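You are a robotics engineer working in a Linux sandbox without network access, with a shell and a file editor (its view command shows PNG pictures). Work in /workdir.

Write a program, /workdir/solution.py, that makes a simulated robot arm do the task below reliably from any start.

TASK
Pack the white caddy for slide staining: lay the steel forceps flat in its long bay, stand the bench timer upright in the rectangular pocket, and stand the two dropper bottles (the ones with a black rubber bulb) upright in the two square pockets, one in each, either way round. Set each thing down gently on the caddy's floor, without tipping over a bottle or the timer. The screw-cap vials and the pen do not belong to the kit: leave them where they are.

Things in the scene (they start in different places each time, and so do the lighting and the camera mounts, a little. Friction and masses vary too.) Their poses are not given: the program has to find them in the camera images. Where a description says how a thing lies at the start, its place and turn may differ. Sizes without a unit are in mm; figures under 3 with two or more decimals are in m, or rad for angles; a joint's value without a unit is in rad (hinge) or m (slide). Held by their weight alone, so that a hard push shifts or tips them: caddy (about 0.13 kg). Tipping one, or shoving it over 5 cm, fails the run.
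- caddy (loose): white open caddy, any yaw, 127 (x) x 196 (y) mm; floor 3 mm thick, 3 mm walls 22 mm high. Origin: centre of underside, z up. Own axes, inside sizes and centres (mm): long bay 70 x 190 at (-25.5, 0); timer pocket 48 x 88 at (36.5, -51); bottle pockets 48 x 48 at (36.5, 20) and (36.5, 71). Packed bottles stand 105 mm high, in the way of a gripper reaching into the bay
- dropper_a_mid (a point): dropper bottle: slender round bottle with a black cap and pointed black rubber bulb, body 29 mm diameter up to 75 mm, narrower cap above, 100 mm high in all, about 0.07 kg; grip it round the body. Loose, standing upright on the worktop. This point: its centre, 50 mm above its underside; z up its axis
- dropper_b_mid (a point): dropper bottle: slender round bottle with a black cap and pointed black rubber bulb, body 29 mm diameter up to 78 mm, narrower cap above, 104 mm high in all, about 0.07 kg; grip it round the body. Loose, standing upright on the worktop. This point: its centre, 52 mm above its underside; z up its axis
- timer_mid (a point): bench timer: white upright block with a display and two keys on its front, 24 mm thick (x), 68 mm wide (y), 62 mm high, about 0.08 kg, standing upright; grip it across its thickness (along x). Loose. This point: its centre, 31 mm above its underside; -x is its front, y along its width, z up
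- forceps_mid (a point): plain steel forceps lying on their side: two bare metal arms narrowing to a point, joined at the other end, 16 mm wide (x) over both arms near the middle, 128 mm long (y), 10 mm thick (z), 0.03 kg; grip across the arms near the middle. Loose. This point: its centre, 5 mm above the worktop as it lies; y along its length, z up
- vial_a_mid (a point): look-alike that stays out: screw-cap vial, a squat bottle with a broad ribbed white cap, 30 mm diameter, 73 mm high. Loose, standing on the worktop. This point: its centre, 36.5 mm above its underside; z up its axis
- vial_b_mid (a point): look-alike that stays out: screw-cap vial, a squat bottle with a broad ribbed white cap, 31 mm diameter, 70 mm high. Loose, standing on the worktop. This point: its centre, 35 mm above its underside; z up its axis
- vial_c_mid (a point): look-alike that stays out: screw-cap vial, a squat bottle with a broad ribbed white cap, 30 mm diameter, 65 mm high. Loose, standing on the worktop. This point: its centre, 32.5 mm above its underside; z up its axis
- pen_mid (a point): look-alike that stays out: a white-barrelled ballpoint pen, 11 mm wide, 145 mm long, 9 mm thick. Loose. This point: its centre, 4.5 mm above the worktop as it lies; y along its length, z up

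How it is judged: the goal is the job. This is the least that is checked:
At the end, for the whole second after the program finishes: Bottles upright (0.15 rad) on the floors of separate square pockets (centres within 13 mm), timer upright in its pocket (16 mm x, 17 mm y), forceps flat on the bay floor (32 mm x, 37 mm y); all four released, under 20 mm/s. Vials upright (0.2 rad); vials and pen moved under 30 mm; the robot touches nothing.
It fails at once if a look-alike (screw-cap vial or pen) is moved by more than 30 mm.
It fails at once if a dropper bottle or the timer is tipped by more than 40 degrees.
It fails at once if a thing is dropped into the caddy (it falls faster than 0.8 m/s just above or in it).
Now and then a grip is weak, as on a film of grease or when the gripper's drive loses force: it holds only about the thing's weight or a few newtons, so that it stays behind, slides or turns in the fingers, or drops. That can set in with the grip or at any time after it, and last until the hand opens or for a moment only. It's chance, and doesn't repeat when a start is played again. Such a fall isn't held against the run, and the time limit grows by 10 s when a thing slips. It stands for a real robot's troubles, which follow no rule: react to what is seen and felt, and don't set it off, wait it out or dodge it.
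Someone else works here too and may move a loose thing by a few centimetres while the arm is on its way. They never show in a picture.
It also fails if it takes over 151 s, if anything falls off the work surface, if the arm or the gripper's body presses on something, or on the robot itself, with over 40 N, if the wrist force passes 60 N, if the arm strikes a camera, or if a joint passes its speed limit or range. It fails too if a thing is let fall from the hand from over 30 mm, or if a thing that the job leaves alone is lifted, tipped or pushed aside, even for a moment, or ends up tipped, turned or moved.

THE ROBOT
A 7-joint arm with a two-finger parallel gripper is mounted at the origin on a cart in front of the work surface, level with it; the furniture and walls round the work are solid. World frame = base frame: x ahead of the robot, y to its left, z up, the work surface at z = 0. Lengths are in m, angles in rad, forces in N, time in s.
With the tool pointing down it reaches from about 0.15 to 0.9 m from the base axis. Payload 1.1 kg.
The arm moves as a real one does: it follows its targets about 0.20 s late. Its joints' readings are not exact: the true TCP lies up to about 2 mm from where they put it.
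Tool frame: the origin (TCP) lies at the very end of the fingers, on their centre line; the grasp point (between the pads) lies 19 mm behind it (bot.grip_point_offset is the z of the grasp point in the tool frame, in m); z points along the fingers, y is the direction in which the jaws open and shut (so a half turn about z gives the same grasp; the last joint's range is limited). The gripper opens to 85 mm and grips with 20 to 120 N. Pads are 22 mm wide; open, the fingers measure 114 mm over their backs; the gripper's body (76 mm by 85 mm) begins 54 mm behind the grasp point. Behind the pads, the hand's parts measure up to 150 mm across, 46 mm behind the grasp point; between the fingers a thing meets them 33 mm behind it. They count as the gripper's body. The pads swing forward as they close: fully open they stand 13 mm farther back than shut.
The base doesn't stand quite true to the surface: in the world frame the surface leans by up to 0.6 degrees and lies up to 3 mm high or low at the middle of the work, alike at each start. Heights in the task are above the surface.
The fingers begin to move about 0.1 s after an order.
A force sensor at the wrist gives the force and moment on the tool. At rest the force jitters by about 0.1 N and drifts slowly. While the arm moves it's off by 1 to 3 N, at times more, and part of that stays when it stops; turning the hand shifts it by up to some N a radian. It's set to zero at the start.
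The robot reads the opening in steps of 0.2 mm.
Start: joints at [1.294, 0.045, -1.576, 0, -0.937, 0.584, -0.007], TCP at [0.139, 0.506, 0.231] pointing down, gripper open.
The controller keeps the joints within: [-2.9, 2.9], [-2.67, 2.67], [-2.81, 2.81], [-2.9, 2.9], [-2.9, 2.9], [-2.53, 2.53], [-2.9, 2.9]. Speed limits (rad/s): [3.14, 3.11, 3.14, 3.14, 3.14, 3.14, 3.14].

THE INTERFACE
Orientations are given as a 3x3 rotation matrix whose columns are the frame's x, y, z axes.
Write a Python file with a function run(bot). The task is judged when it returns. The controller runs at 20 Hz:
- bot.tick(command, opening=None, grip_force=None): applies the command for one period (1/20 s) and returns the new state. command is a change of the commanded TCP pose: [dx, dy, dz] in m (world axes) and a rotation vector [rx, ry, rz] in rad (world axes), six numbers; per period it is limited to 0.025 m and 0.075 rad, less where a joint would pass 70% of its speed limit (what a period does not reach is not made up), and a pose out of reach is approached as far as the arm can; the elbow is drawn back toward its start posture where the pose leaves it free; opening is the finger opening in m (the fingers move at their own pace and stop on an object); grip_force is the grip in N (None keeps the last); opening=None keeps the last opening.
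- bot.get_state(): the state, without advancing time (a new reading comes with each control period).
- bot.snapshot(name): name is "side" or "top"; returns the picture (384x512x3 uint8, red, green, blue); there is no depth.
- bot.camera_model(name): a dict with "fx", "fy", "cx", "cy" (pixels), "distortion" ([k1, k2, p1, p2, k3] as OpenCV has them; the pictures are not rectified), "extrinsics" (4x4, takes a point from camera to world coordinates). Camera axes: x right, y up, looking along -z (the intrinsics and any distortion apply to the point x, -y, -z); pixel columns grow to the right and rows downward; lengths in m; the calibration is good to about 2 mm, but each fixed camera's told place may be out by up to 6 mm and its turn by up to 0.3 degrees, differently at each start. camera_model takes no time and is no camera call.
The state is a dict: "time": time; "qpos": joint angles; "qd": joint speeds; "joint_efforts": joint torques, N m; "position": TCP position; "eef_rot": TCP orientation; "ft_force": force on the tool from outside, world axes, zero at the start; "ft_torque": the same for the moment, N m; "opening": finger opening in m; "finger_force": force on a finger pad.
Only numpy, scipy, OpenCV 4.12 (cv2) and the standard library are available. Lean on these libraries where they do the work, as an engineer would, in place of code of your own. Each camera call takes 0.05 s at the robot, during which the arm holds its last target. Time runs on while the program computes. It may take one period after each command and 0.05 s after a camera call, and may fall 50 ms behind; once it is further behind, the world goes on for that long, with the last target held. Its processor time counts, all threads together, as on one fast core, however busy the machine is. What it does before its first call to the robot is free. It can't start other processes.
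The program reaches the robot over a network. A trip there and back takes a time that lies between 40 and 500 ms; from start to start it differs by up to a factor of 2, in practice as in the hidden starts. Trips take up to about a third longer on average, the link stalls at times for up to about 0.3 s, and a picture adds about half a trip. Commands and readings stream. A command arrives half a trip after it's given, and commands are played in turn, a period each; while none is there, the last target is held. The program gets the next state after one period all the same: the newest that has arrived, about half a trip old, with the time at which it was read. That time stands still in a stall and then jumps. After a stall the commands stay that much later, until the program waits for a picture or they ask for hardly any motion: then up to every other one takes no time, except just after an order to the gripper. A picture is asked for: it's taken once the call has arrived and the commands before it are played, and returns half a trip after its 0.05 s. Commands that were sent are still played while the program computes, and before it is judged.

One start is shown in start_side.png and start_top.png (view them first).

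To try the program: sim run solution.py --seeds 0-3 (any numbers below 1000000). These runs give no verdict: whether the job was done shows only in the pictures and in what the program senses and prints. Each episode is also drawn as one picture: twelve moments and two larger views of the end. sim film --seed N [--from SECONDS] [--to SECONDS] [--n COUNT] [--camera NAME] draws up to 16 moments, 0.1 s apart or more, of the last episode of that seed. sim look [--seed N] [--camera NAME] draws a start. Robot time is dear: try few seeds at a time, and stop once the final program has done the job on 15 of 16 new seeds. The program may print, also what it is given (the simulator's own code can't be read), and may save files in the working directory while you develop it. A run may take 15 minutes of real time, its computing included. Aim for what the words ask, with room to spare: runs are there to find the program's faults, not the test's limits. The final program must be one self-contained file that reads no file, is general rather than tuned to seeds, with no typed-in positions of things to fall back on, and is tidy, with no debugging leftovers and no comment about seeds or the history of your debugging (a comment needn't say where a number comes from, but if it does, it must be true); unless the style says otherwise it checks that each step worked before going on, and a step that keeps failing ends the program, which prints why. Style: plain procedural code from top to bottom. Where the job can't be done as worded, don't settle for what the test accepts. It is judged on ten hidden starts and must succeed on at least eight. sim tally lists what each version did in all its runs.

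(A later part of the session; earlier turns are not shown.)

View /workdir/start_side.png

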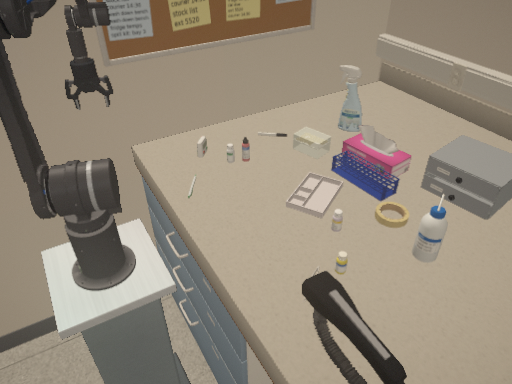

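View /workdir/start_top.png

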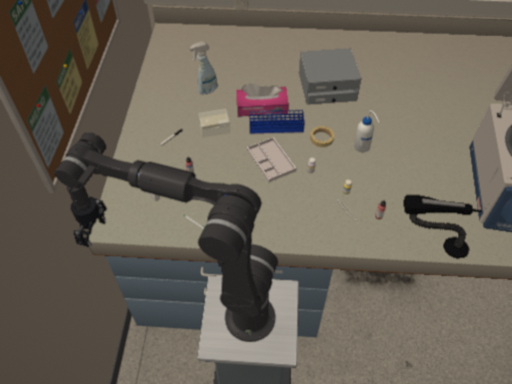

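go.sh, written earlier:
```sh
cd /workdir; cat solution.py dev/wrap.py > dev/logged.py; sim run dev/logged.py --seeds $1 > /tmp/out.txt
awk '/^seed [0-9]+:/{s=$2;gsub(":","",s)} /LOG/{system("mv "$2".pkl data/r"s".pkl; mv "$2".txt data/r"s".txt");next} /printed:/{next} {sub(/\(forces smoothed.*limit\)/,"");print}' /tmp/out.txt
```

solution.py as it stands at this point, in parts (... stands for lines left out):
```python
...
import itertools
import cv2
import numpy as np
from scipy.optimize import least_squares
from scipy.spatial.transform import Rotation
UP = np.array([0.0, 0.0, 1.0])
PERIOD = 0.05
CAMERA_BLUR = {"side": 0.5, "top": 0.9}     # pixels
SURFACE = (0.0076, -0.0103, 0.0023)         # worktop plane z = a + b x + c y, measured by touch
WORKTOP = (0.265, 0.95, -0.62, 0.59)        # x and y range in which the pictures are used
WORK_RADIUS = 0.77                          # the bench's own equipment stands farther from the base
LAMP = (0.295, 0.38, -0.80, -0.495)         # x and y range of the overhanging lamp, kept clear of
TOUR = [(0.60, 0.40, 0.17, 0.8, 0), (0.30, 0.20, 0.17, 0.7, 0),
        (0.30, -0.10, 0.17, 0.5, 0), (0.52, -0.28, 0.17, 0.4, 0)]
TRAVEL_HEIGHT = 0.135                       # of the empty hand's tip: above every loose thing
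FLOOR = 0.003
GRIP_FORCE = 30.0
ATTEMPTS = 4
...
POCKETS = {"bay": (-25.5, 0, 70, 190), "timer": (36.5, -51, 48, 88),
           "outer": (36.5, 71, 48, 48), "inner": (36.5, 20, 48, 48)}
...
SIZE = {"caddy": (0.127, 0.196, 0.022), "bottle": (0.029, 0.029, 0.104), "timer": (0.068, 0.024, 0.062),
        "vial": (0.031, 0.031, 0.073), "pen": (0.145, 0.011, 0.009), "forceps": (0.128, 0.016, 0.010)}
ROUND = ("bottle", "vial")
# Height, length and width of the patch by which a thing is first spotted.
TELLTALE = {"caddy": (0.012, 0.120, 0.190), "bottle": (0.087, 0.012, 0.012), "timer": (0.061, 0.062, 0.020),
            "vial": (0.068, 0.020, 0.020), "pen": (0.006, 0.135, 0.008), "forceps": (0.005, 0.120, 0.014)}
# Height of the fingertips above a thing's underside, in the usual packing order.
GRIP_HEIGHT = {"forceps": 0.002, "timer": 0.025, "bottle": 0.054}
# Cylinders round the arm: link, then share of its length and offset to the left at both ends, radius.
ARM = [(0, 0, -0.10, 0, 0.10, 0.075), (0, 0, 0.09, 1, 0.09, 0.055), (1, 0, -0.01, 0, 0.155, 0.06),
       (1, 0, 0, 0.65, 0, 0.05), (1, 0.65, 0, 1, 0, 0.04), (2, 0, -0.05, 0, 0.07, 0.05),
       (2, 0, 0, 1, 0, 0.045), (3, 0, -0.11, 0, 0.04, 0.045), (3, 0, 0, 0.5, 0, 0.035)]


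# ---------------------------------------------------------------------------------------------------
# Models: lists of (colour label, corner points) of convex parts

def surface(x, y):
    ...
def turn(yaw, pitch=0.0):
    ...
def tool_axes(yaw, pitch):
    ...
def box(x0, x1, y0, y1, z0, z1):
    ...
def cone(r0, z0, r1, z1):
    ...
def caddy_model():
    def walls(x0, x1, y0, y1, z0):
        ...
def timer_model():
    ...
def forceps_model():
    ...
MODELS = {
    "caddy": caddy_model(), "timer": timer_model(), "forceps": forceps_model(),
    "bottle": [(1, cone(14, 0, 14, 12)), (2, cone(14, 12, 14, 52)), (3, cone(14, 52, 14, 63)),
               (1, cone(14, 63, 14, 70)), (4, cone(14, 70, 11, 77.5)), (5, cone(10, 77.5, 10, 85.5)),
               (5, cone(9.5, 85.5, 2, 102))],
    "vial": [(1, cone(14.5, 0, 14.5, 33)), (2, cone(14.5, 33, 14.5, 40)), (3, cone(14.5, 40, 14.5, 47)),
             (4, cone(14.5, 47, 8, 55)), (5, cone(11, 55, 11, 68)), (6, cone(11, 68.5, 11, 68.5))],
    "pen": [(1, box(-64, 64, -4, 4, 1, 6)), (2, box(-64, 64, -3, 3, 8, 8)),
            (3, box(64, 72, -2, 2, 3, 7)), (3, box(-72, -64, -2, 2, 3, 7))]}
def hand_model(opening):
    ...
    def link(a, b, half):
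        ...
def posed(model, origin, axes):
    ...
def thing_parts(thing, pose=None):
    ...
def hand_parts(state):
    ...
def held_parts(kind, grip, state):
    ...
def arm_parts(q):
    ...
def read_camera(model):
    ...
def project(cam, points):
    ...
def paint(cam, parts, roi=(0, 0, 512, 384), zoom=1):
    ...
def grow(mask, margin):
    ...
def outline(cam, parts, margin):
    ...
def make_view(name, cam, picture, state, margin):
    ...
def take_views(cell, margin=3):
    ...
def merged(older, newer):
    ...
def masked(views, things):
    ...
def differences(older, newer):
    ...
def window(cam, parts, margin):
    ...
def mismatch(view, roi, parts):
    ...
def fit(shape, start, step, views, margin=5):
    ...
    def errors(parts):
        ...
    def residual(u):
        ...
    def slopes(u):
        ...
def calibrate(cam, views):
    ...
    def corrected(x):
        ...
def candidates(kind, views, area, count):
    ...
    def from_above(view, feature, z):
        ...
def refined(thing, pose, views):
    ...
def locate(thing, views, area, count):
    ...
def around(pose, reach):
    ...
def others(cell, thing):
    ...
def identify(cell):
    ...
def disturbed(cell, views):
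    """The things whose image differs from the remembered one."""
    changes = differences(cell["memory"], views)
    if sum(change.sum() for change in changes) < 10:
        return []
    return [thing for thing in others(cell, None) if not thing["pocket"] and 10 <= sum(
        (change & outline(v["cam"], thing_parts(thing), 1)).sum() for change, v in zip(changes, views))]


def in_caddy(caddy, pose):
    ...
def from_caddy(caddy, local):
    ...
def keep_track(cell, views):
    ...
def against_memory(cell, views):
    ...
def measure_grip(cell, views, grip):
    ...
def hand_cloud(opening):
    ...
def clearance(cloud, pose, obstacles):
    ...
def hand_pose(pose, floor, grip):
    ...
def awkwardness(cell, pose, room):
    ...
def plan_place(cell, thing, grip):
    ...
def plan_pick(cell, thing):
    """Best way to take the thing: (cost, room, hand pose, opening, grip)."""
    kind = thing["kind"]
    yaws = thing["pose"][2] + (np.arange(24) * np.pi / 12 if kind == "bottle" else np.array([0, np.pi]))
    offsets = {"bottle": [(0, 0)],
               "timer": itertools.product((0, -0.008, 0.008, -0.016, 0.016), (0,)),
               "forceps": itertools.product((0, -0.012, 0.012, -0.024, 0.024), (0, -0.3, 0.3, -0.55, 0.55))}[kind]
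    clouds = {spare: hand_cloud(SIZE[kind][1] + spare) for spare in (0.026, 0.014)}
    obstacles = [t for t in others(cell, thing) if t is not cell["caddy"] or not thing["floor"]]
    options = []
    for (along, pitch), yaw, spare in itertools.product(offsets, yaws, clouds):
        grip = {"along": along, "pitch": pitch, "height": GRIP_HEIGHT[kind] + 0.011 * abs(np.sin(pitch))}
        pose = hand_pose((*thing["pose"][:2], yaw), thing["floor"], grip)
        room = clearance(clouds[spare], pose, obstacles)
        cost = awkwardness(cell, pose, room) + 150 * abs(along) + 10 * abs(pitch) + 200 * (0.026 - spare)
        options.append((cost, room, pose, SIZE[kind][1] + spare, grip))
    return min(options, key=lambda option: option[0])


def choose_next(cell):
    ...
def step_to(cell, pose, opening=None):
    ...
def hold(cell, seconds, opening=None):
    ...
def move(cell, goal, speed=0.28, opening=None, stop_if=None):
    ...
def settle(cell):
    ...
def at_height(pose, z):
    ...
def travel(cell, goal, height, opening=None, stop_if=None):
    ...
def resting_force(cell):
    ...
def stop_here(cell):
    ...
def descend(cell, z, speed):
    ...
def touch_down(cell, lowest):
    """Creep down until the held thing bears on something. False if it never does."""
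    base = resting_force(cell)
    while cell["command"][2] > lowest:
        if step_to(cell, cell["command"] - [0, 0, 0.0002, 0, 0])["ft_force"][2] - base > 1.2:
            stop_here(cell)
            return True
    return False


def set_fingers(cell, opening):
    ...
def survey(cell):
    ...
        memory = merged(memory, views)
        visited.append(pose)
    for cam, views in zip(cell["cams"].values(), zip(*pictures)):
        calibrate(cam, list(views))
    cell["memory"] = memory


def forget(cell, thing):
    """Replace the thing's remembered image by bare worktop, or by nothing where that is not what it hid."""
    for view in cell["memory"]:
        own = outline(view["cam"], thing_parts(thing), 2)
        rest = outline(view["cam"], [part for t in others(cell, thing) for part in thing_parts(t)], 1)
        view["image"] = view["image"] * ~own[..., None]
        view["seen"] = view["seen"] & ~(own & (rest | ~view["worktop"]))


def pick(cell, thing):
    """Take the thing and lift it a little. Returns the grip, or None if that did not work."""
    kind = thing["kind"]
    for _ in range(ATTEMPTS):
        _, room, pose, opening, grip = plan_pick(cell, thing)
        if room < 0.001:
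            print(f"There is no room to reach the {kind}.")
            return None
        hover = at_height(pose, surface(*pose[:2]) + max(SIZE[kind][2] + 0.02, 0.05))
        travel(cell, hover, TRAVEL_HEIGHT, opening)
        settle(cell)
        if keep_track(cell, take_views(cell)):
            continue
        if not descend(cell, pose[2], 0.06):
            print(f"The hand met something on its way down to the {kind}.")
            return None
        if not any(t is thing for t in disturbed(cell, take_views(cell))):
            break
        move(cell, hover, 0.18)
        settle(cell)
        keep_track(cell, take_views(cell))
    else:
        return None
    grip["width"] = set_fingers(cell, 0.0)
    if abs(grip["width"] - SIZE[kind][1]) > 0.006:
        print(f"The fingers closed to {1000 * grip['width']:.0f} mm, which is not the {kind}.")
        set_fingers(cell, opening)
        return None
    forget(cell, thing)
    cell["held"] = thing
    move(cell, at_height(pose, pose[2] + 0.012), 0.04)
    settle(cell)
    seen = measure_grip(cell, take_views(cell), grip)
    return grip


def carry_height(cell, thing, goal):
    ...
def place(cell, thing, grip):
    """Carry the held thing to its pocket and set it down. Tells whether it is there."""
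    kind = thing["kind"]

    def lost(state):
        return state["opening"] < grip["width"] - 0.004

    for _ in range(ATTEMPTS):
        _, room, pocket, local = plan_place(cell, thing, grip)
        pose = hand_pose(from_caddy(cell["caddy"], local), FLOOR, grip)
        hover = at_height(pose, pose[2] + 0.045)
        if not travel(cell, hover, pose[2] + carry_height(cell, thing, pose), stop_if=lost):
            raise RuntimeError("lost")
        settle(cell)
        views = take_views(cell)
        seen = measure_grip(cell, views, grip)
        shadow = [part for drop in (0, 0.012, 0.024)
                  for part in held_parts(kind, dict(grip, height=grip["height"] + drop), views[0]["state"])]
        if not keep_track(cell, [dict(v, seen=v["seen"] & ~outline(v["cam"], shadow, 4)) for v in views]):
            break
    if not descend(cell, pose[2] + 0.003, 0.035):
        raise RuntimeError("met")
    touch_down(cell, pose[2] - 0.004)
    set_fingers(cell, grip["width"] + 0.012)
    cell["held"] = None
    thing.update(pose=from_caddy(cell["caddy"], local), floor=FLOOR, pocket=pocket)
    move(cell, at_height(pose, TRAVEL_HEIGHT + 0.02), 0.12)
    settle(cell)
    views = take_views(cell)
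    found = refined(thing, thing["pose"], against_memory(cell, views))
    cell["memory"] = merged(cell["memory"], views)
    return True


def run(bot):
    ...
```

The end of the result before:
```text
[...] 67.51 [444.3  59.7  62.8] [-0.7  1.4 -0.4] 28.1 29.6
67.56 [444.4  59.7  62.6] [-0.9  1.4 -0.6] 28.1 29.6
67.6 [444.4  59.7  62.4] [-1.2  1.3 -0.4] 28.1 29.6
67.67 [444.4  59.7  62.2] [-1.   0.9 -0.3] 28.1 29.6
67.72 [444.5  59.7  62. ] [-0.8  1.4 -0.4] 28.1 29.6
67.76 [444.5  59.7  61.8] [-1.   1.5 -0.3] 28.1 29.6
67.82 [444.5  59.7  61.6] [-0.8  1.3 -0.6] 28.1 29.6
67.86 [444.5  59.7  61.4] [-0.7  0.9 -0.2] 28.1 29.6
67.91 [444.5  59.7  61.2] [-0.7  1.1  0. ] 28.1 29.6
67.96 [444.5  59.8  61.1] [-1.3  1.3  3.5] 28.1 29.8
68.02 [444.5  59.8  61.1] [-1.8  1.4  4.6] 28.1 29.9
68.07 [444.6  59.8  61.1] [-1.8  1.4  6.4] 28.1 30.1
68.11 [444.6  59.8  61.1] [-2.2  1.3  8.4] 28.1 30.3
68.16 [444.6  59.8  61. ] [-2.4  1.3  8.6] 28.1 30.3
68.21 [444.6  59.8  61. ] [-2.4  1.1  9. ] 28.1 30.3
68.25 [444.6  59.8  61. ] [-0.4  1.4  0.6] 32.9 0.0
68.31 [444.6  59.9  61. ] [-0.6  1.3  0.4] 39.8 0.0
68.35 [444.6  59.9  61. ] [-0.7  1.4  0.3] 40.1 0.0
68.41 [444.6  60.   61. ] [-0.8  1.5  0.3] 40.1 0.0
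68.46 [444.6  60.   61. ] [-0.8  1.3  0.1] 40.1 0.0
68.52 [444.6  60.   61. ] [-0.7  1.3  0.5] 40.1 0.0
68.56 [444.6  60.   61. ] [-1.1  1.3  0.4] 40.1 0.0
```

```bash
cd /workdir; python3 - <<'E'
import pickle,sys,numpy as np
sys.path.insert(0,'.');import solution as S,cv2
D=pickle.load(open('data/r1.pkl','rb'));cams={n:S.read_camera(D['cam'][n]) for n in('side','top')}
V=[S.make_view(n,cams[n],im,s,5) for n,im,s in D['img'][:10]];V=list(zip(V[::2],V[1::2]));m=V[0]
for v in V[1:]:
    d=S.differences(m,v);print([int(c.sum()) for c in d]);old=m;m=S.merged(m,v)
T=[]
for o,w,c in zip(old,v,d):
    r=[]
    for q in (o,w):
        im=np.clip((q['image']*q['seen'][...,None]+1)*140,0,255).astype('uint8')[...,::-1].copy();im[c]=(0,0,255);r.append(im)
    T.append(np.hstack(r))
cv2.imwrite('/tmp/a.png',cv2.resize(np.vstack(T),None,fx=1.7,fy=1.7,interpolation=0))
T=[]
for k,ts in ((1,(28.7,31.5,45.7,50.3,62.1,64.9,77.2,80.6)),(2,(22.4,25.3,37.2,39.9,51.3,54.7,67.7,71.9))):
  D=pickle.load(open(f'data/r{k}.pkl','rb'));cams={n:S.read_camera(D['cam'][n]) for n in('side','top')};r=[]
  for t in ts:
    i=2*np.argmin([abs(a[2]['time']-t) for a in D['img'][::2]]);c=[]
    for n,im,s in D['img'][i:i+2]:
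        u=S.project(cams[n],s['position'])[0].astype(int);c.append(im[u[1]-25:u[1]+30,u[0]-28:u[0]+28,::-1])
    r.append(np.vstack(c))
  T.append(np.hstack(r))
cv2.imwrite('/tmp/b.png',cv2.resize(np.vstack(T),None,fx=4.2,fy=4.2,interpolation=cv2.INTER_CUBIC))
E
```

View /tmp/a.png

View /tmp/b.png

```text
[0, 2]
[0, 11]
[0, 26]
[0, 0]
```

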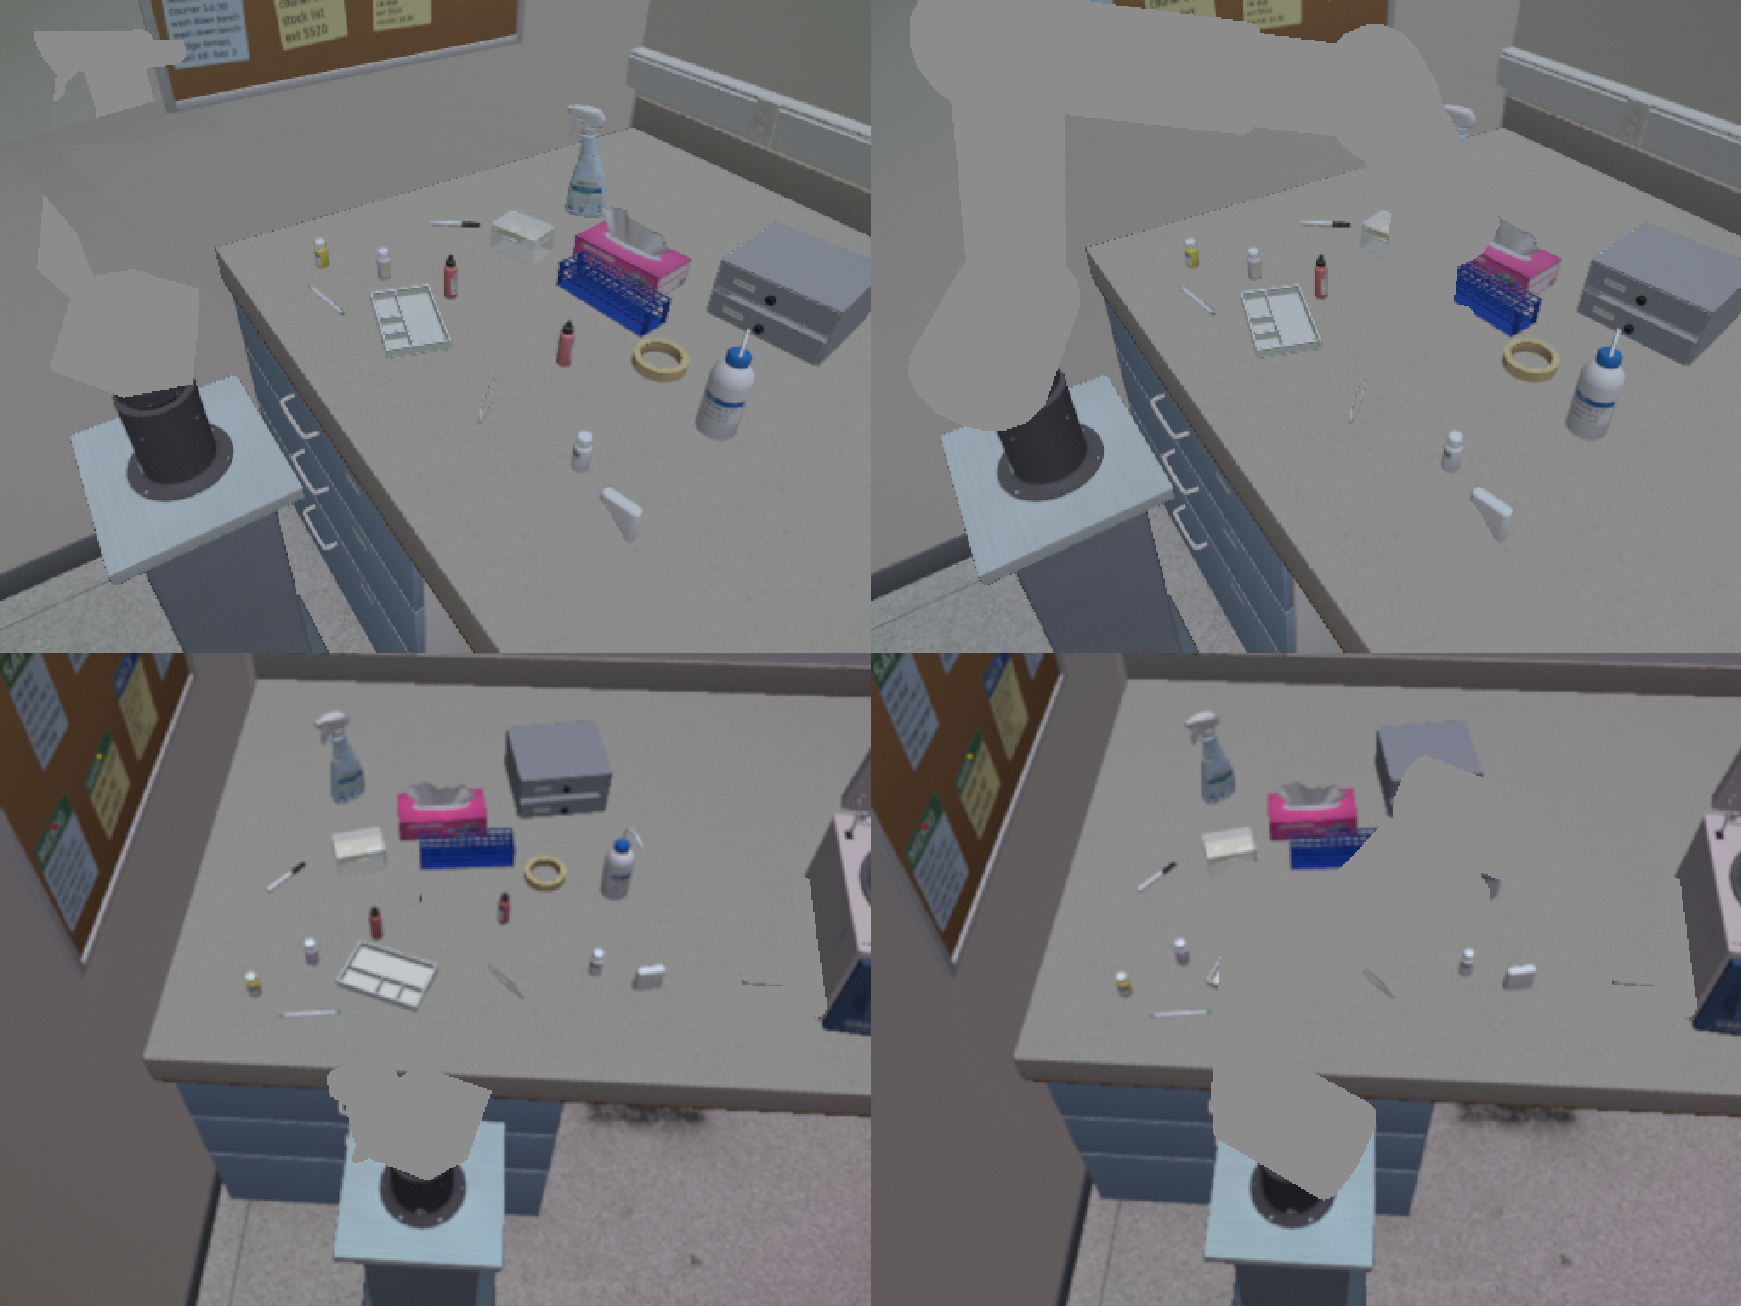

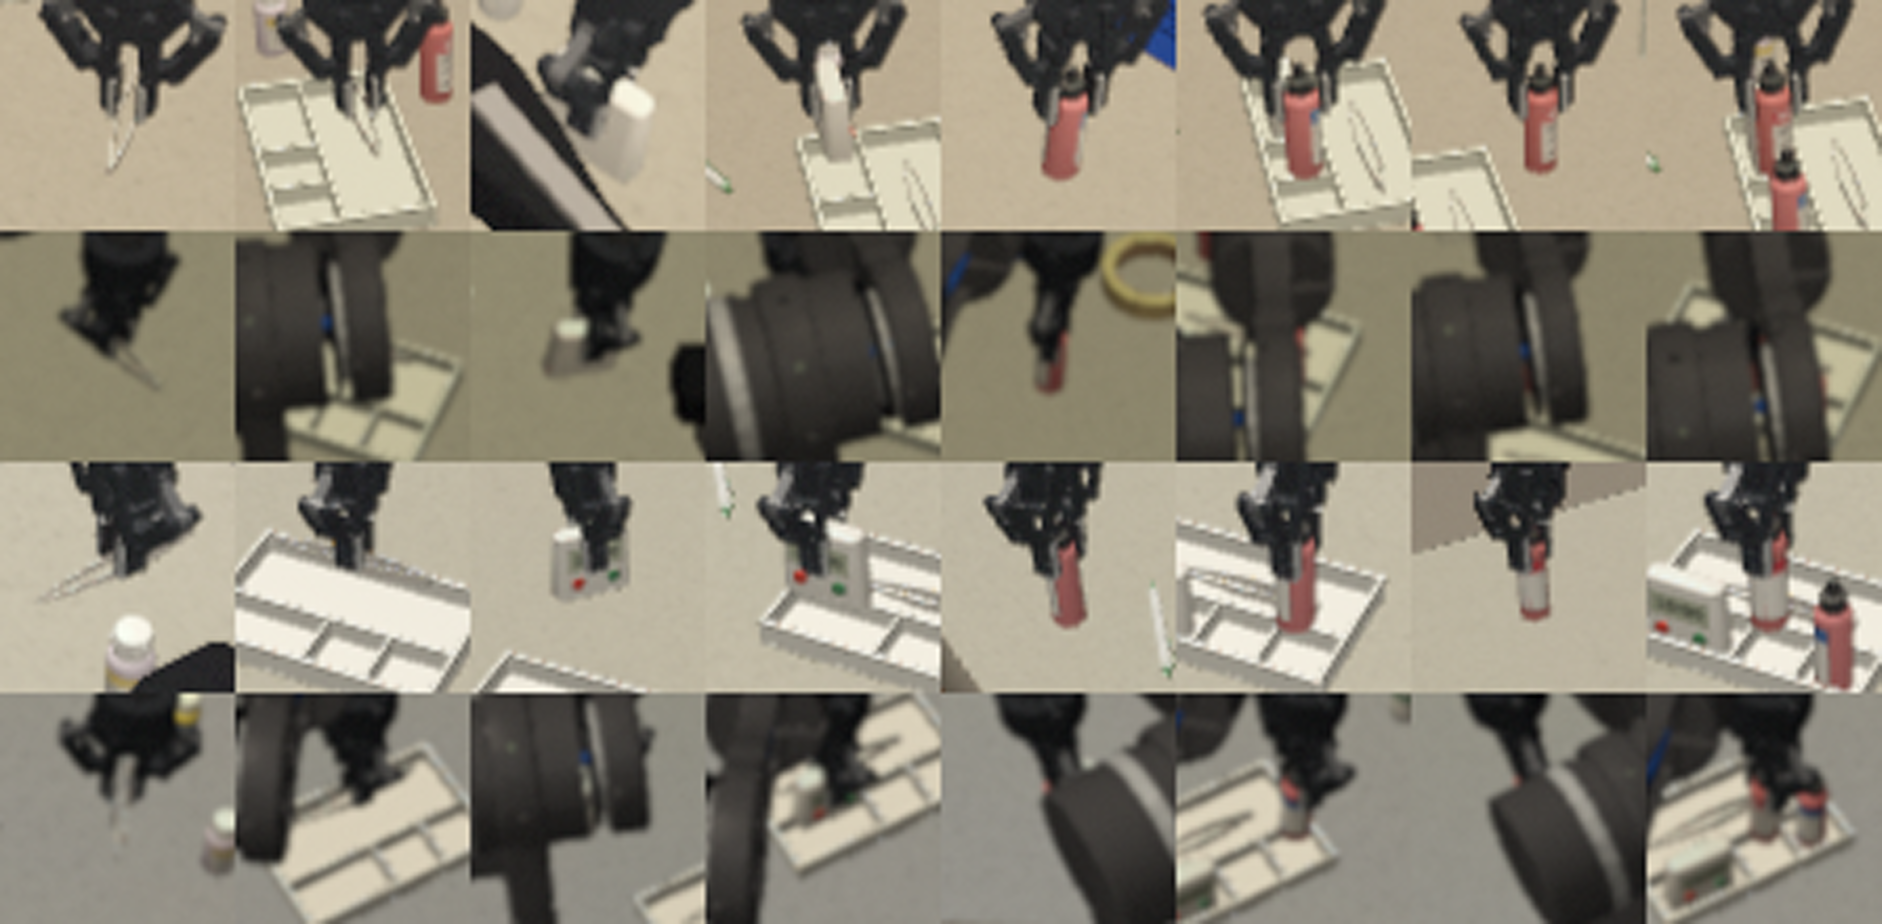

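```bash
cd /workdir; python3 - <<'E'
import pickle,sys,numpy as np
sys.path.insert(0,'.');import solution as S,cv2
T=[]
for k in (0,1,2):
  D=pickle.load(open(f'data/r{k}.pkl','rb'));cams={n:S.read_camera(D['cam'][n]) for n in('side','top')}
  V=[S.make_view(n,cams[n],im,s,5) for n,im,s in D['img'][:10]]
  for j in (0,1): S.calibrate(V[j]['cam'],V[j::2])
  if k==1:
   for i in (5,7,9,19,21,27,29,35,37,39,41,47):
    n,im,s=D['img'][i];v=S.make_view(n,cams[n],im,s,3);im=(255*(im[...,::-1]/255)**.6).astype('uint8')
    im=cv2.resize(im[60:300,130:400],None,fx=1.8,fy=1.8);m=cv2.resize(v['seen'][60:300,130:400].astype('uint8'),None,fx=1.8,fy=1.8,interpolation=0)
    cv2.drawContours(im,cv2.findContours(m,cv2.RETR_LIST,cv2.CHAIN_APPROX_NONE)[0],-1,(0,255,0));T.append(im)
cv2.imwrite('/tmp/a.png',np.vstack([np.hstack(T[i:i+4]) for i in (0,4,8)]))
E
```

View /tmp/a.png

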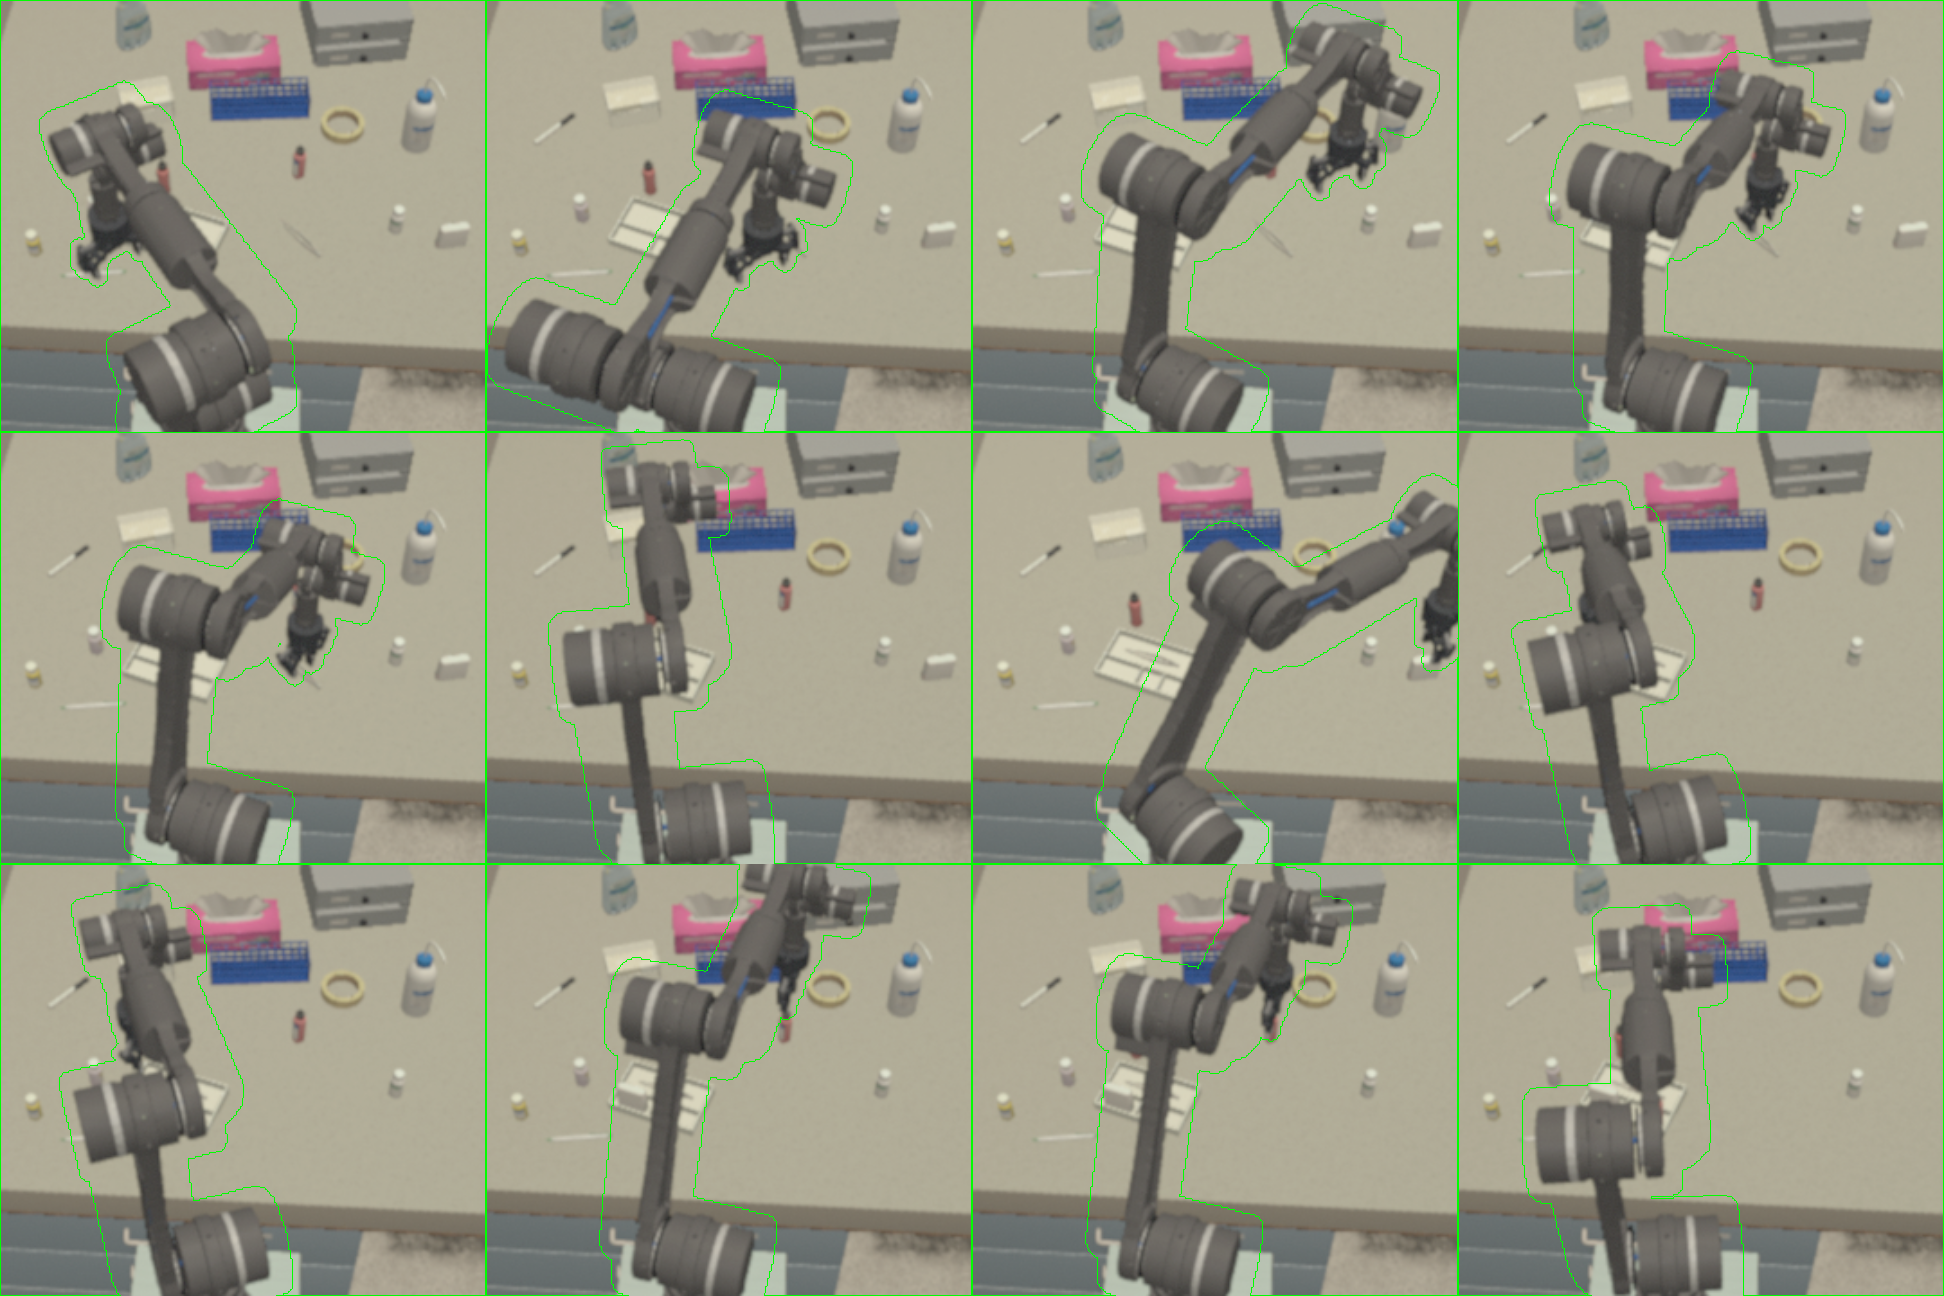

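```bash
cd /workdir; python3 - <<'E'
s=open('solution.py').read()
def rep(a,b):
    global s
    assert s.count(a)==1,a
    s=s.replace(a,b)
rep("(1, 0, 0, 0.65, 0, 0.05), (1, 0.65, 0, 1, 0, 0.04), (2, 0, -0.05, 0, 0.07, 0.05)","(1, 0, 0, 0.65, 0, 0.055), (1, 0.65, 0, 1, 0, 0.04), (2, 0, -0.05, 0, 0.095, 0.055)")
rep('''    if abs(grip["width"] - SIZE[kind][1]) > 0.006:''','''    if not GRIP_WIDTH[kind][0] < grip["width"] < GRIP_WIDTH[kind][1]:''')
rep('''# Cylinders round''','''GRIP_WIDTH = {"forceps": (0.004, 0.019), "timer": (0.018, 0.027), "bottle": (0.025, 0.033)}
# Cylinders round''')
rep('''    forget(cell, thing)
    cell["held"]''','''    grip["height"] += cell["bot"].get_state()["position"][2] - pose[2]
    forget(cell, thing)
    cell["held"]''')
rep("descend(cell, pose[2] + 0.003, 0.035)","descend(cell, pose[2] + 0.0015, 0.035)")
rep("[0, 0, 0.0002, 0, 0]","[0, 0, 0.0001, 0, 0]")
rep('''    changes = differences(cell["memory"], views)
    if sum''','''    changes = differences(cell["memory"], masked(views, [t for t in cell["things"] if t["pocket"]]))
    if sum''')
rep('''    offsets = {"bottle": [(0, 0)],
               "timer": itertools.product((0, -0.008, 0.008, -0.016, 0.016), (0,)),
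               "forceps": itertools.product((0, -0.012, 0.012, -0.024, 0.024), (0, -0.3, 0.3, -0.55, 0.55))}[kind]''',
'''    pitches = (0,) if kind == "bottle" else (0, -0.3, 0.3, -0.55, 0.55)
    alongs = {"bottle": (0,), "timer": (0, -0.008, 0.008, -0.016, 0.016), "forceps": (0, -0.012, 0.012, -0.024, 0.024)}[kind]
    raises = (0, 0.007, 0.014) if kind == "timer" else (0,)''')
rep("for (along, pitch), yaw, spare in itertools.product(offsets, yaws, clouds):","for along, pitch, higher, yaw, spare in itertools.product(alongs, pitches, raises, yaws, clouds):")
rep('GRIP_HEIGHT[kind] + 0.011','GRIP_HEIGHT[kind] + higher + 0.011')
rep("150 * abs(along) + 10","150 * (abs(along) + higher) + 10")
open('solution.py','w').write(s)
E
bash dev/go.sh 0,3,5,9,13,20,6,7 || true
```

```text
seed 0: ran (76.19 s, 3.46 s of it while the program computed)
  peaks : {'wrist_N': 6.56, 'joint_speed': 0.55}
    74.8 The caddy is packed.
seed 3: ran (78.29 s, 3.56 s of it while the program computed)
  peaks : {'wrist_N': 7.03, 'joint_speed': 0.52}; upsets: ['dropper_a was moved 25 mm at 1.8 s']
    76.9 The caddy is packed.
seed 5: ran (77.13 s, 3.37 s of it while the program computed)
  peaks : {'wrist_N': 7.66, 'joint_speed': 0.53}
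    75.7 The caddy is packed.
seed 9: ran (83.02 s, 3.57 s of it while the program computed)
  peaks : {'wrist_N': 9.66, 'joint_speed': 0.36}; upsets: ['dropper_a was moved 22 mm at 3.6 s']
    81.6 The caddy is packed.
seed 13: ran (75.44 s, 3.67 s of it while the program computed)
  peaks : {'wrist_N': 8.41, 'joint_speed': 0.6}; upsets: ['dropper_a was moved 32 mm at 1.3 s']
    74.0 The caddy is packed.
seed 20: ran (76.23 s, 3.42 s of it while the program computed)
  peaks : {'wrist_N': 6.29, 'joint_speed': 0.59}; upsets: ['dropper_a was moved 26 mm at 1.8 s']
    74.8 The caddy is packed.
seed 6: ran (74.88 s, 3.75 s of it while the program computed)
  peaks : {'wrist_N': 7.4, 'joint_speed': 0.44}
    73.5 The caddy is packed.
seed 7: ran (73.77 s, 3.55 s of it while the program computed)
  peaks : {'wrist_N': 9.42, 'joint_speed': 0.44}
    72.4 The caddy is packed.
seed 0 drawn, picture: /workdir/pics/film_35_0.png
seed 3 drawn, picture: /workdir/pics/film_35_3.png
seed 5 drawn, picture: /workdir/pics/film_35_5.png
seed 6 drawn, picture: /workdir/pics/film_35_6.png
seed 7 drawn, picture: /workdir/pics/film_35_7.png
seed 9 drawn, picture: /workdir/pics/film_35_9.png
seed 13 drawn, picture: /workdir/pics/film_35_13.png
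seed 20 drawn, picture: /workdir/pics/film_35_20.png
8 run
```

```bash
cd /workdir; for k in 0 3 5 9 13 20 6 7; do echo == $k; grep -E "measure|refined|touch|disturbed|>>>|set_fingers \(0 " data/r$k.txt | sed 's/along=//;s/width=[0-9.]* //' ; done; python3 -c "
import cv2,numpy as np
T=[cv2.resize(cv2.imread(f'pics/film_35_{k}.png')[770:1040,730:1090],None,fx=1.4,fy=1.4,interpolation=cv2.INTER_CUBIC) for k in (0,3,5,9,13,20,6,7)]
cv2.imwrite('/tmp/a.png',np.vstack([np.hstack(T[:4]),np.hstack(T[4:])]))"
```

View /tmp/a.png

```text
== 0
  16.7 set_fingers (0 0.0087 27.85)
  17.8 measure_grip {-0.024 pitch=-0.329 height=0.0082 gain=1.265 share=0.7393}
  21.8 measure_grip {-0.024 pitch=-0.2952 height=0.0082 gain=0.6606 share=0.5799}
  25.3 touch_down (True 0.0093 0.004)
  27.8 refined (forceps (-0.8242 1.217 -0.3504) 7.322 0.7885)
  33.9 set_fingers (0 0.021 32.38)
  35.0 measure_grip {0 pitch=-0.0261 height=0.0288 gain=3.936 share=0.8346}
  39.1 measure_grip {0 pitch=0.1452 height=0.028 gain=5.115 share=0.7068}
  42.2 touch_down (True 0.0308 0.0046)
  44.4 refined (timer (-0.9125 -1.029 2.312) 18.41 0.834)
  50.0 set_fingers (0 0.0283 29.59)
  51.0 measure_grip {0 pitch=-0.058 height=0.055 gain=7.365 share=0.9043}
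  55.3 measure_grip {0 pitch=-0.0159 height=0.0533 gain=11.95 share=0.8636}
  58.7 touch_down (True 0.0585 0.0039)
  60.7 refined (bottle (-0.5301 -0.3015 -274.6) 43.05 0.8618)
  65.3 set_fingers (0 0.0281 29.45)
  66.2 measure_grip {0 pitch=-0.0116 height=0.0543 gain=9.973 share=0.8425}
  69.4 measure_grip {0 pitch=-0.0154 height=0.0536 gain=8.631 share=0.83}
  72.7 touch_down (True 0.0588 0.0041)
  74.8 refined (bottle (-0.5308 -0.0503 -274.6) 27.8 0.8459)
  74.8 >>> The caddy is packed.
== 3
  18.8 set_fingers (0 0.0138 31.6)
  19.9 measure_grip {0 pitch=0.0051 height=0.012 gain=0.4101 share=0.7645}
  23.0 measure_grip {0 pitch=0.0464 height=0.0057 gain=0.8022 share=0.5027}
  26.4 touch_down (True 0.0087 0.0041)
  28.8 refined (forceps (-1.635 0.4678 -1.321) 10.15 0.8251)
  34.9 set_fingers (0 0.0208 32.58)
  36.1 measure_grip {0 pitch=0.0188 height=0.0276 gain=7.335 share=0.8948}
  40.5 measure_grip {0 pitch=0.0211 height=0.0322 gain=4.874 share=0.8316}
  43.6 touch_down (True 0.0314 0.0045)
  46.0 refined (timer (0.6817 -2.712 0.5694) 17.79 0.8755)
  51.3 set_fingers (0 0.0283 30.14)
  52.4 measure_grip {0 pitch=0.0004 height=0.055 gain=11.28 share=0.8873}
  55.9 measure_grip {0 pitch=-0.0311 height=0.0549 gain=8.675 share=0.9388}
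  59.2 touch_down (True 0.0609 0.0043)
  61.2 refined (bottle (0.7107 1.463 -297.8) 19.91 0.8874)
  66.6 set_fingers (0 0.0281 29.63)
  67.9 measure_grip {0 pitch=-0.0125 height=0.0554 gain=5.154 share=0.9443}
  71.4 measure_grip {0 pitch=-0.0172 height=0.0543 gain=6.312 share=0.93}
  74.8 touch_down (True 0.0603 0.004)
  76.9 refined (bottle (-0.834 -1.485 -297.8) 16.54 0.8748)
  76.9 >>> The caddy is packed.
== 5
  16.4 disturbed (caddy)
  17.0 set_fingers (0 0.0122 31.07)
  18.1 measure_grip {-0.012 pitch=-0.2905 height=0.0042 gain=1.38 share=0.7776}
  22.0 measure_grip {-0.012 pitch=-0.322 height=0.0061 gain=0.2485 share=0.1882}
  25.2 touch_down (True 0.0109 0.0045)
  27.5 refined (forceps (1.995 0.7151 -3.921) 7.624 0.7508)
  33.5 set_fingers (0 0.021 32.29)
  34.6 measure_grip {0 pitch=0.0003 height=0.0259 gain=2.972 share=0.9056}
  39.4 measure_grip {0 pitch=0 height=0.0258 gain=4.631 share=0.8283}
  42.7 touch_down (True 0.0304 0.0042)
  44.9 refined (timer (4.091 0.9394 -0.5257) 20.87 0.8336)
  49.5 set_fingers (0 0.0283 29.9)
  50.6 measure_grip {0 pitch=-0.0166 height=0.0546 gain=11.4 share=0.8746}
  53.7 measure_grip {0 pitch=-0.0183 height=0.0538 gain=5.799 share=0.836}
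  57.0 touch_down (True 0.0581 0.0041)
  59.0 refined (bottle (2.175 2.74 -370.9) 15.92 0.837)
  64.9 set_fingers (0 0.0281 30.03)
  65.9 measure_grip {0 pitch=0.003 height=0.0537 gain=4.154 share=0.8469}
  70.3 measure_grip {0 pitch=0.0165 height=0.0541 gain=7.793 share=0.8518}
  73.7 touch_down (True 0.0586 0.0041)
  75.7 refined (bottle (0.3814 -0.2853 -370.9) 17.47 0.8305)
  75.7 >>> The caddy is packed.
== 9
  21.6 set_fingers (0 0.0111 30.02)
  22.7 measure_grip {0.024 pitch=0.2904 height=0.0081 gain=1.597 share=0.7663}
  27.8 measure_grip {0.024 pitch=0.3621 height=0.006 gain=1.74 share=0.5254}
  31.4 touch_down (True 0.0095 0.0038)
  34.0 refined (forceps (-0.3503 -0.4105 1.616) 8.826 0.797)
  39.6 set_fingers (0 0.021 32.8)
  40.7 measure_grip {0 pitch=0.0217 height=0.0261 gain=1.989 share=0.8773}
  43.9 measure_grip {0 pitch=-0.0224 height=0.0255 gain=2.777 share=0.9336}
  47.2 touch_down (True 0.0298 0.0041)
  49.5 refined (timer (0.9822 -0.0736 -1.039) 14.75 0.9282)
  55.5 set_fingers (0 0.0281 29.75)
  56.7 measure_grip {0 pitch=-0.0355 height=0.0537 gain=6.473 share=0.9371}
  60.9 measure_grip {0 pitch=0.0002 height=0.0541 gain=6.148 share=0.8119}
  64.1 touch_down (True 0.0602 0.0044)
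  66.2 refined (bottle (1.559 3.336 -367.9) 15.27 0.8352)
  71.4 set_fingers (0 0.0281 29.99)
  72.6 measure_grip {0 pitch=0.0087 height=0.0533 gain=4.778 share=0.9018}
  76.2 measure_grip {0 pitch=0.02 height=0.0534 gain=6.83 share=0.9219}
  79.6 touch_down (True 0.0594 0.004)
  81.6 refined (bottle (1.095 0.3111 -367.9) 14.81 0.8587)
  81.6 >>> The caddy is packed.
== 13
  17.4 set_fingers (0 0.0138 31.56)
  18.5 measure_grip {0 pitch=0.0052 height=0.0058 gain=1.223 share=0.6416}
  22.3 measure_grip {0 pitch=0.0232 height=0.0057 gain=1.17 share=0.6006}
  25.5 touch_down (True 0.0085 0.0043)
  28.0 refined (forceps (1.582 -0.7547 -0.4243) 8.127 0.7662)
  33.5 set_fingers (0 0.0208 31.93)
  34.6 measure_grip {0.016 pitch=0.2609 height=0.0337 gain=8.214 share=0.8838}
  38.1 measure_grip {0.016 pitch=0.3043 height=0.0319 gain=21.63 share=0.9178}
  41.2 touch_down (True 0.0351 0.0044)
  43.5 refined (timer (-1.467 -0.1801 -3.287) 29 0.8778)
  48.6 set_fingers (0 0.0283 29.96)
  49.5 measure_grip {0 pitch=-0.0226 height=0.0545 gain=6.92 share=0.8995}
  53.7 measure_grip {0 pitch=-0.0009 height=0.0557 gain=4.79 share=0.8542}
  57.1 touch_down (True 0.0594 0.0041)
  59.0 refined (bottle (1.24 1.322 -362) 14.81 0.8174)
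  64.1 set_fingers (0 0.0281 29.55)
  65.2 measure_grip {0 pitch=-0.0013 height=0.0544 gain=5.527 share=0.916}
  68.8 measure_grip {0 pitch=0.0179 height=0.0544 gain=11.75 share=0.9426}
  72.1 touch_down (True 0.0598 0.004)
  74.0 refined (bottle (-0.123 -0.8867 -362) 22.25 0.8675)
  74.0 >>> The caddy is packed.
== 20
  17.9 set_fingers (0 0.0211 32.43)
  18.9 measure_grip {0 pitch=0.0017 height=0.0258 gain=0.5932 share=0.7544}
  23.0 measure_grip {0 pitch=-0.0523 height=0.0274 gain=2.679 share=0.7579}
  26.2 touch_down (True 0.0307 0.0043)
  28.5 refined (timer (-3.24 0.9727 3.316) 15.6 0.8554)
  34.5 set_fingers (0 0.0134 31.97)
  35.6 measure_grip {0.012 pitch=0.006 height=0.0023 gain=0.6428 share=0.6004}
  40.0 measure_grip {0.012 pitch=-0.0724 height=0.0073 gain=1.544 share=0.6142}
  43.4 touch_down (True 0.0083 0.0041)
  45.6 refined (forceps (-0.8004 -0.364 -0.9053) 6.038 0.7922)
  50.7 set_fingers (0 0.0283 30.14)
  51.7 measure_grip {0 pitch=-0.0198 height=0.0567 gain=3.953 share=0.6114}
  55.2 measure_grip {0 pitch=0.0106 height=0.0559 gain=4.126 share=0.7145}
  58.4 touch_down (True 0.0603 0.0044)
  60.2 refined (bottle (1.004 1.52 -97.52) 6.233 0.6217)
  65.0 set_fingers (0 0.0281 29.53)
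  66.0 measure_grip {0 pitch=0.0057 height=0.0563 gain=3.018 share=0.6608}
  69.6 measure_grip {0 pitch=-0.0192 height=0.0551 gain=4.246 share=0.6682}
  73.0 touch_down (True 0.0597 0.004)
  74.8 refined (bottle (-0.3619 -2.026 -97.52) 7.053 0.5855)
  74.8 >>> The caddy is packed.
== 6
  17.4 set_fingers (0 0.0138 31.68)
  18.4 measure_grip {0 pitch=-0.019 height=0.0047 gain=3.044 share=0.7124}
  21.7 measure_grip {0 pitch=-0.0498 height=0.0044 gain=0.9579 share=0.7913}
  25.0 touch_down (True 0.0075 0.0042)
  27.3 refined (forceps (2.485 1.799 -0.3087) 2.102 0.716)
  32.8 set_fingers (0 0.021 32.82)
  33.8 measure_grip {0.016 pitch=-0.017 height=0.0287 gain=3.016 share=0.9116}
  37.6 measure_grip {0.016 pitch=-0 height=0.0258 gain=9.53 share=0.9034}
  41.0 touch_down (True 0.0301 0.0041)
  43.1 refined (timer (0.3185 -0.7987 -0.7571) 23.73 0.8751)
  47.9 set_fingers (0 0.0283 30.12)
  49.1 measure_grip {0 pitch=-0.0172 height=0.055 gain=16.37 share=0.9209}
  52.5 measure_grip {0 pitch=0.0116 height=0.0548 gain=7.756 share=0.9251}
  55.8 touch_down (True 0.0586 0.0042)
  57.7 refined (bottle (2.143 2.102 -402.8) 14.7 0.8629)
  63.2 set_fingers (0 0.0281 30.18)
  64.3 measure_grip {0 pitch=0.0242 height=0.0554 gain=16.07 share=0.9228}
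  68.4 measure_grip {0 pitch=0.0452 height=0.0543 gain=3.475 share=0.82}
  71.6 touch_down (True 0.0592 0.0045)
  73.5 refined (bottle (0.721 -0.2134 -402.8) 1.2 0.1449)
  73.5 >>> The caddy is packed.
== 7
  17.8 set_fingers (0 0.0138 31.74)
  18.9 measure_grip {0 pitch=-0.0055 height=0.0033 gain=0.4082 share=0.7345}
  21.8 measure_grip {0 pitch=-0.0008 height=0.0033 gain=2.005 share=0.7712}
  25.2 touch_down (True 0.0067 0.0041)
  27.6 refined (forceps (-0.149 -0.4833 -1.563) 8.925 0.8466)
  33.7 set_fingers (0 0.021 32.45)
  34.8 measure_grip {0 pitch=-0.0069 height=0.0287 gain=7.019 share=0.8838}
  38.0 measure_grip {0 pitch=0.0017 height=0.0277 gain=5.216 share=0.864}
  41.1 touch_down (True 0.0307 0.0045)
  43.3 refined (timer (1.179 -0.6208 -0.2948) 12.21 0.8153)
  48.6 set_fingers (0 0.0281 29.78)
  49.6 measure_grip {0 pitch=0.0161 height=0.056 gain=6.548 share=0.9017}
  53.1 measure_grip {0 pitch=0.0267 height=0.0558 gain=6.786 share=0.9377}
  55.6 touch_down (True 0.06 0.0062)
  57.6 refined (bottle (4.222 3.07 -349.1) 14.47 0.8626)
  62.5 set_fingers (0 0.0281 29.64)
  63.6 measure_grip {0 pitch=0.0053 height=0.0539 gain=8.785 share=0.9233}
  67.0 measure_grip {0 pitch=0.0088 height=0.0538 gain=7.328 share=0.9164}
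  70.4 touch_down (True 0.0585 0.0041)
  72.4 refined (bottle (0.2676 -0.1718 -349.1) 13.95 0.8314)
  72.4 >>> The caddy is packed.
```

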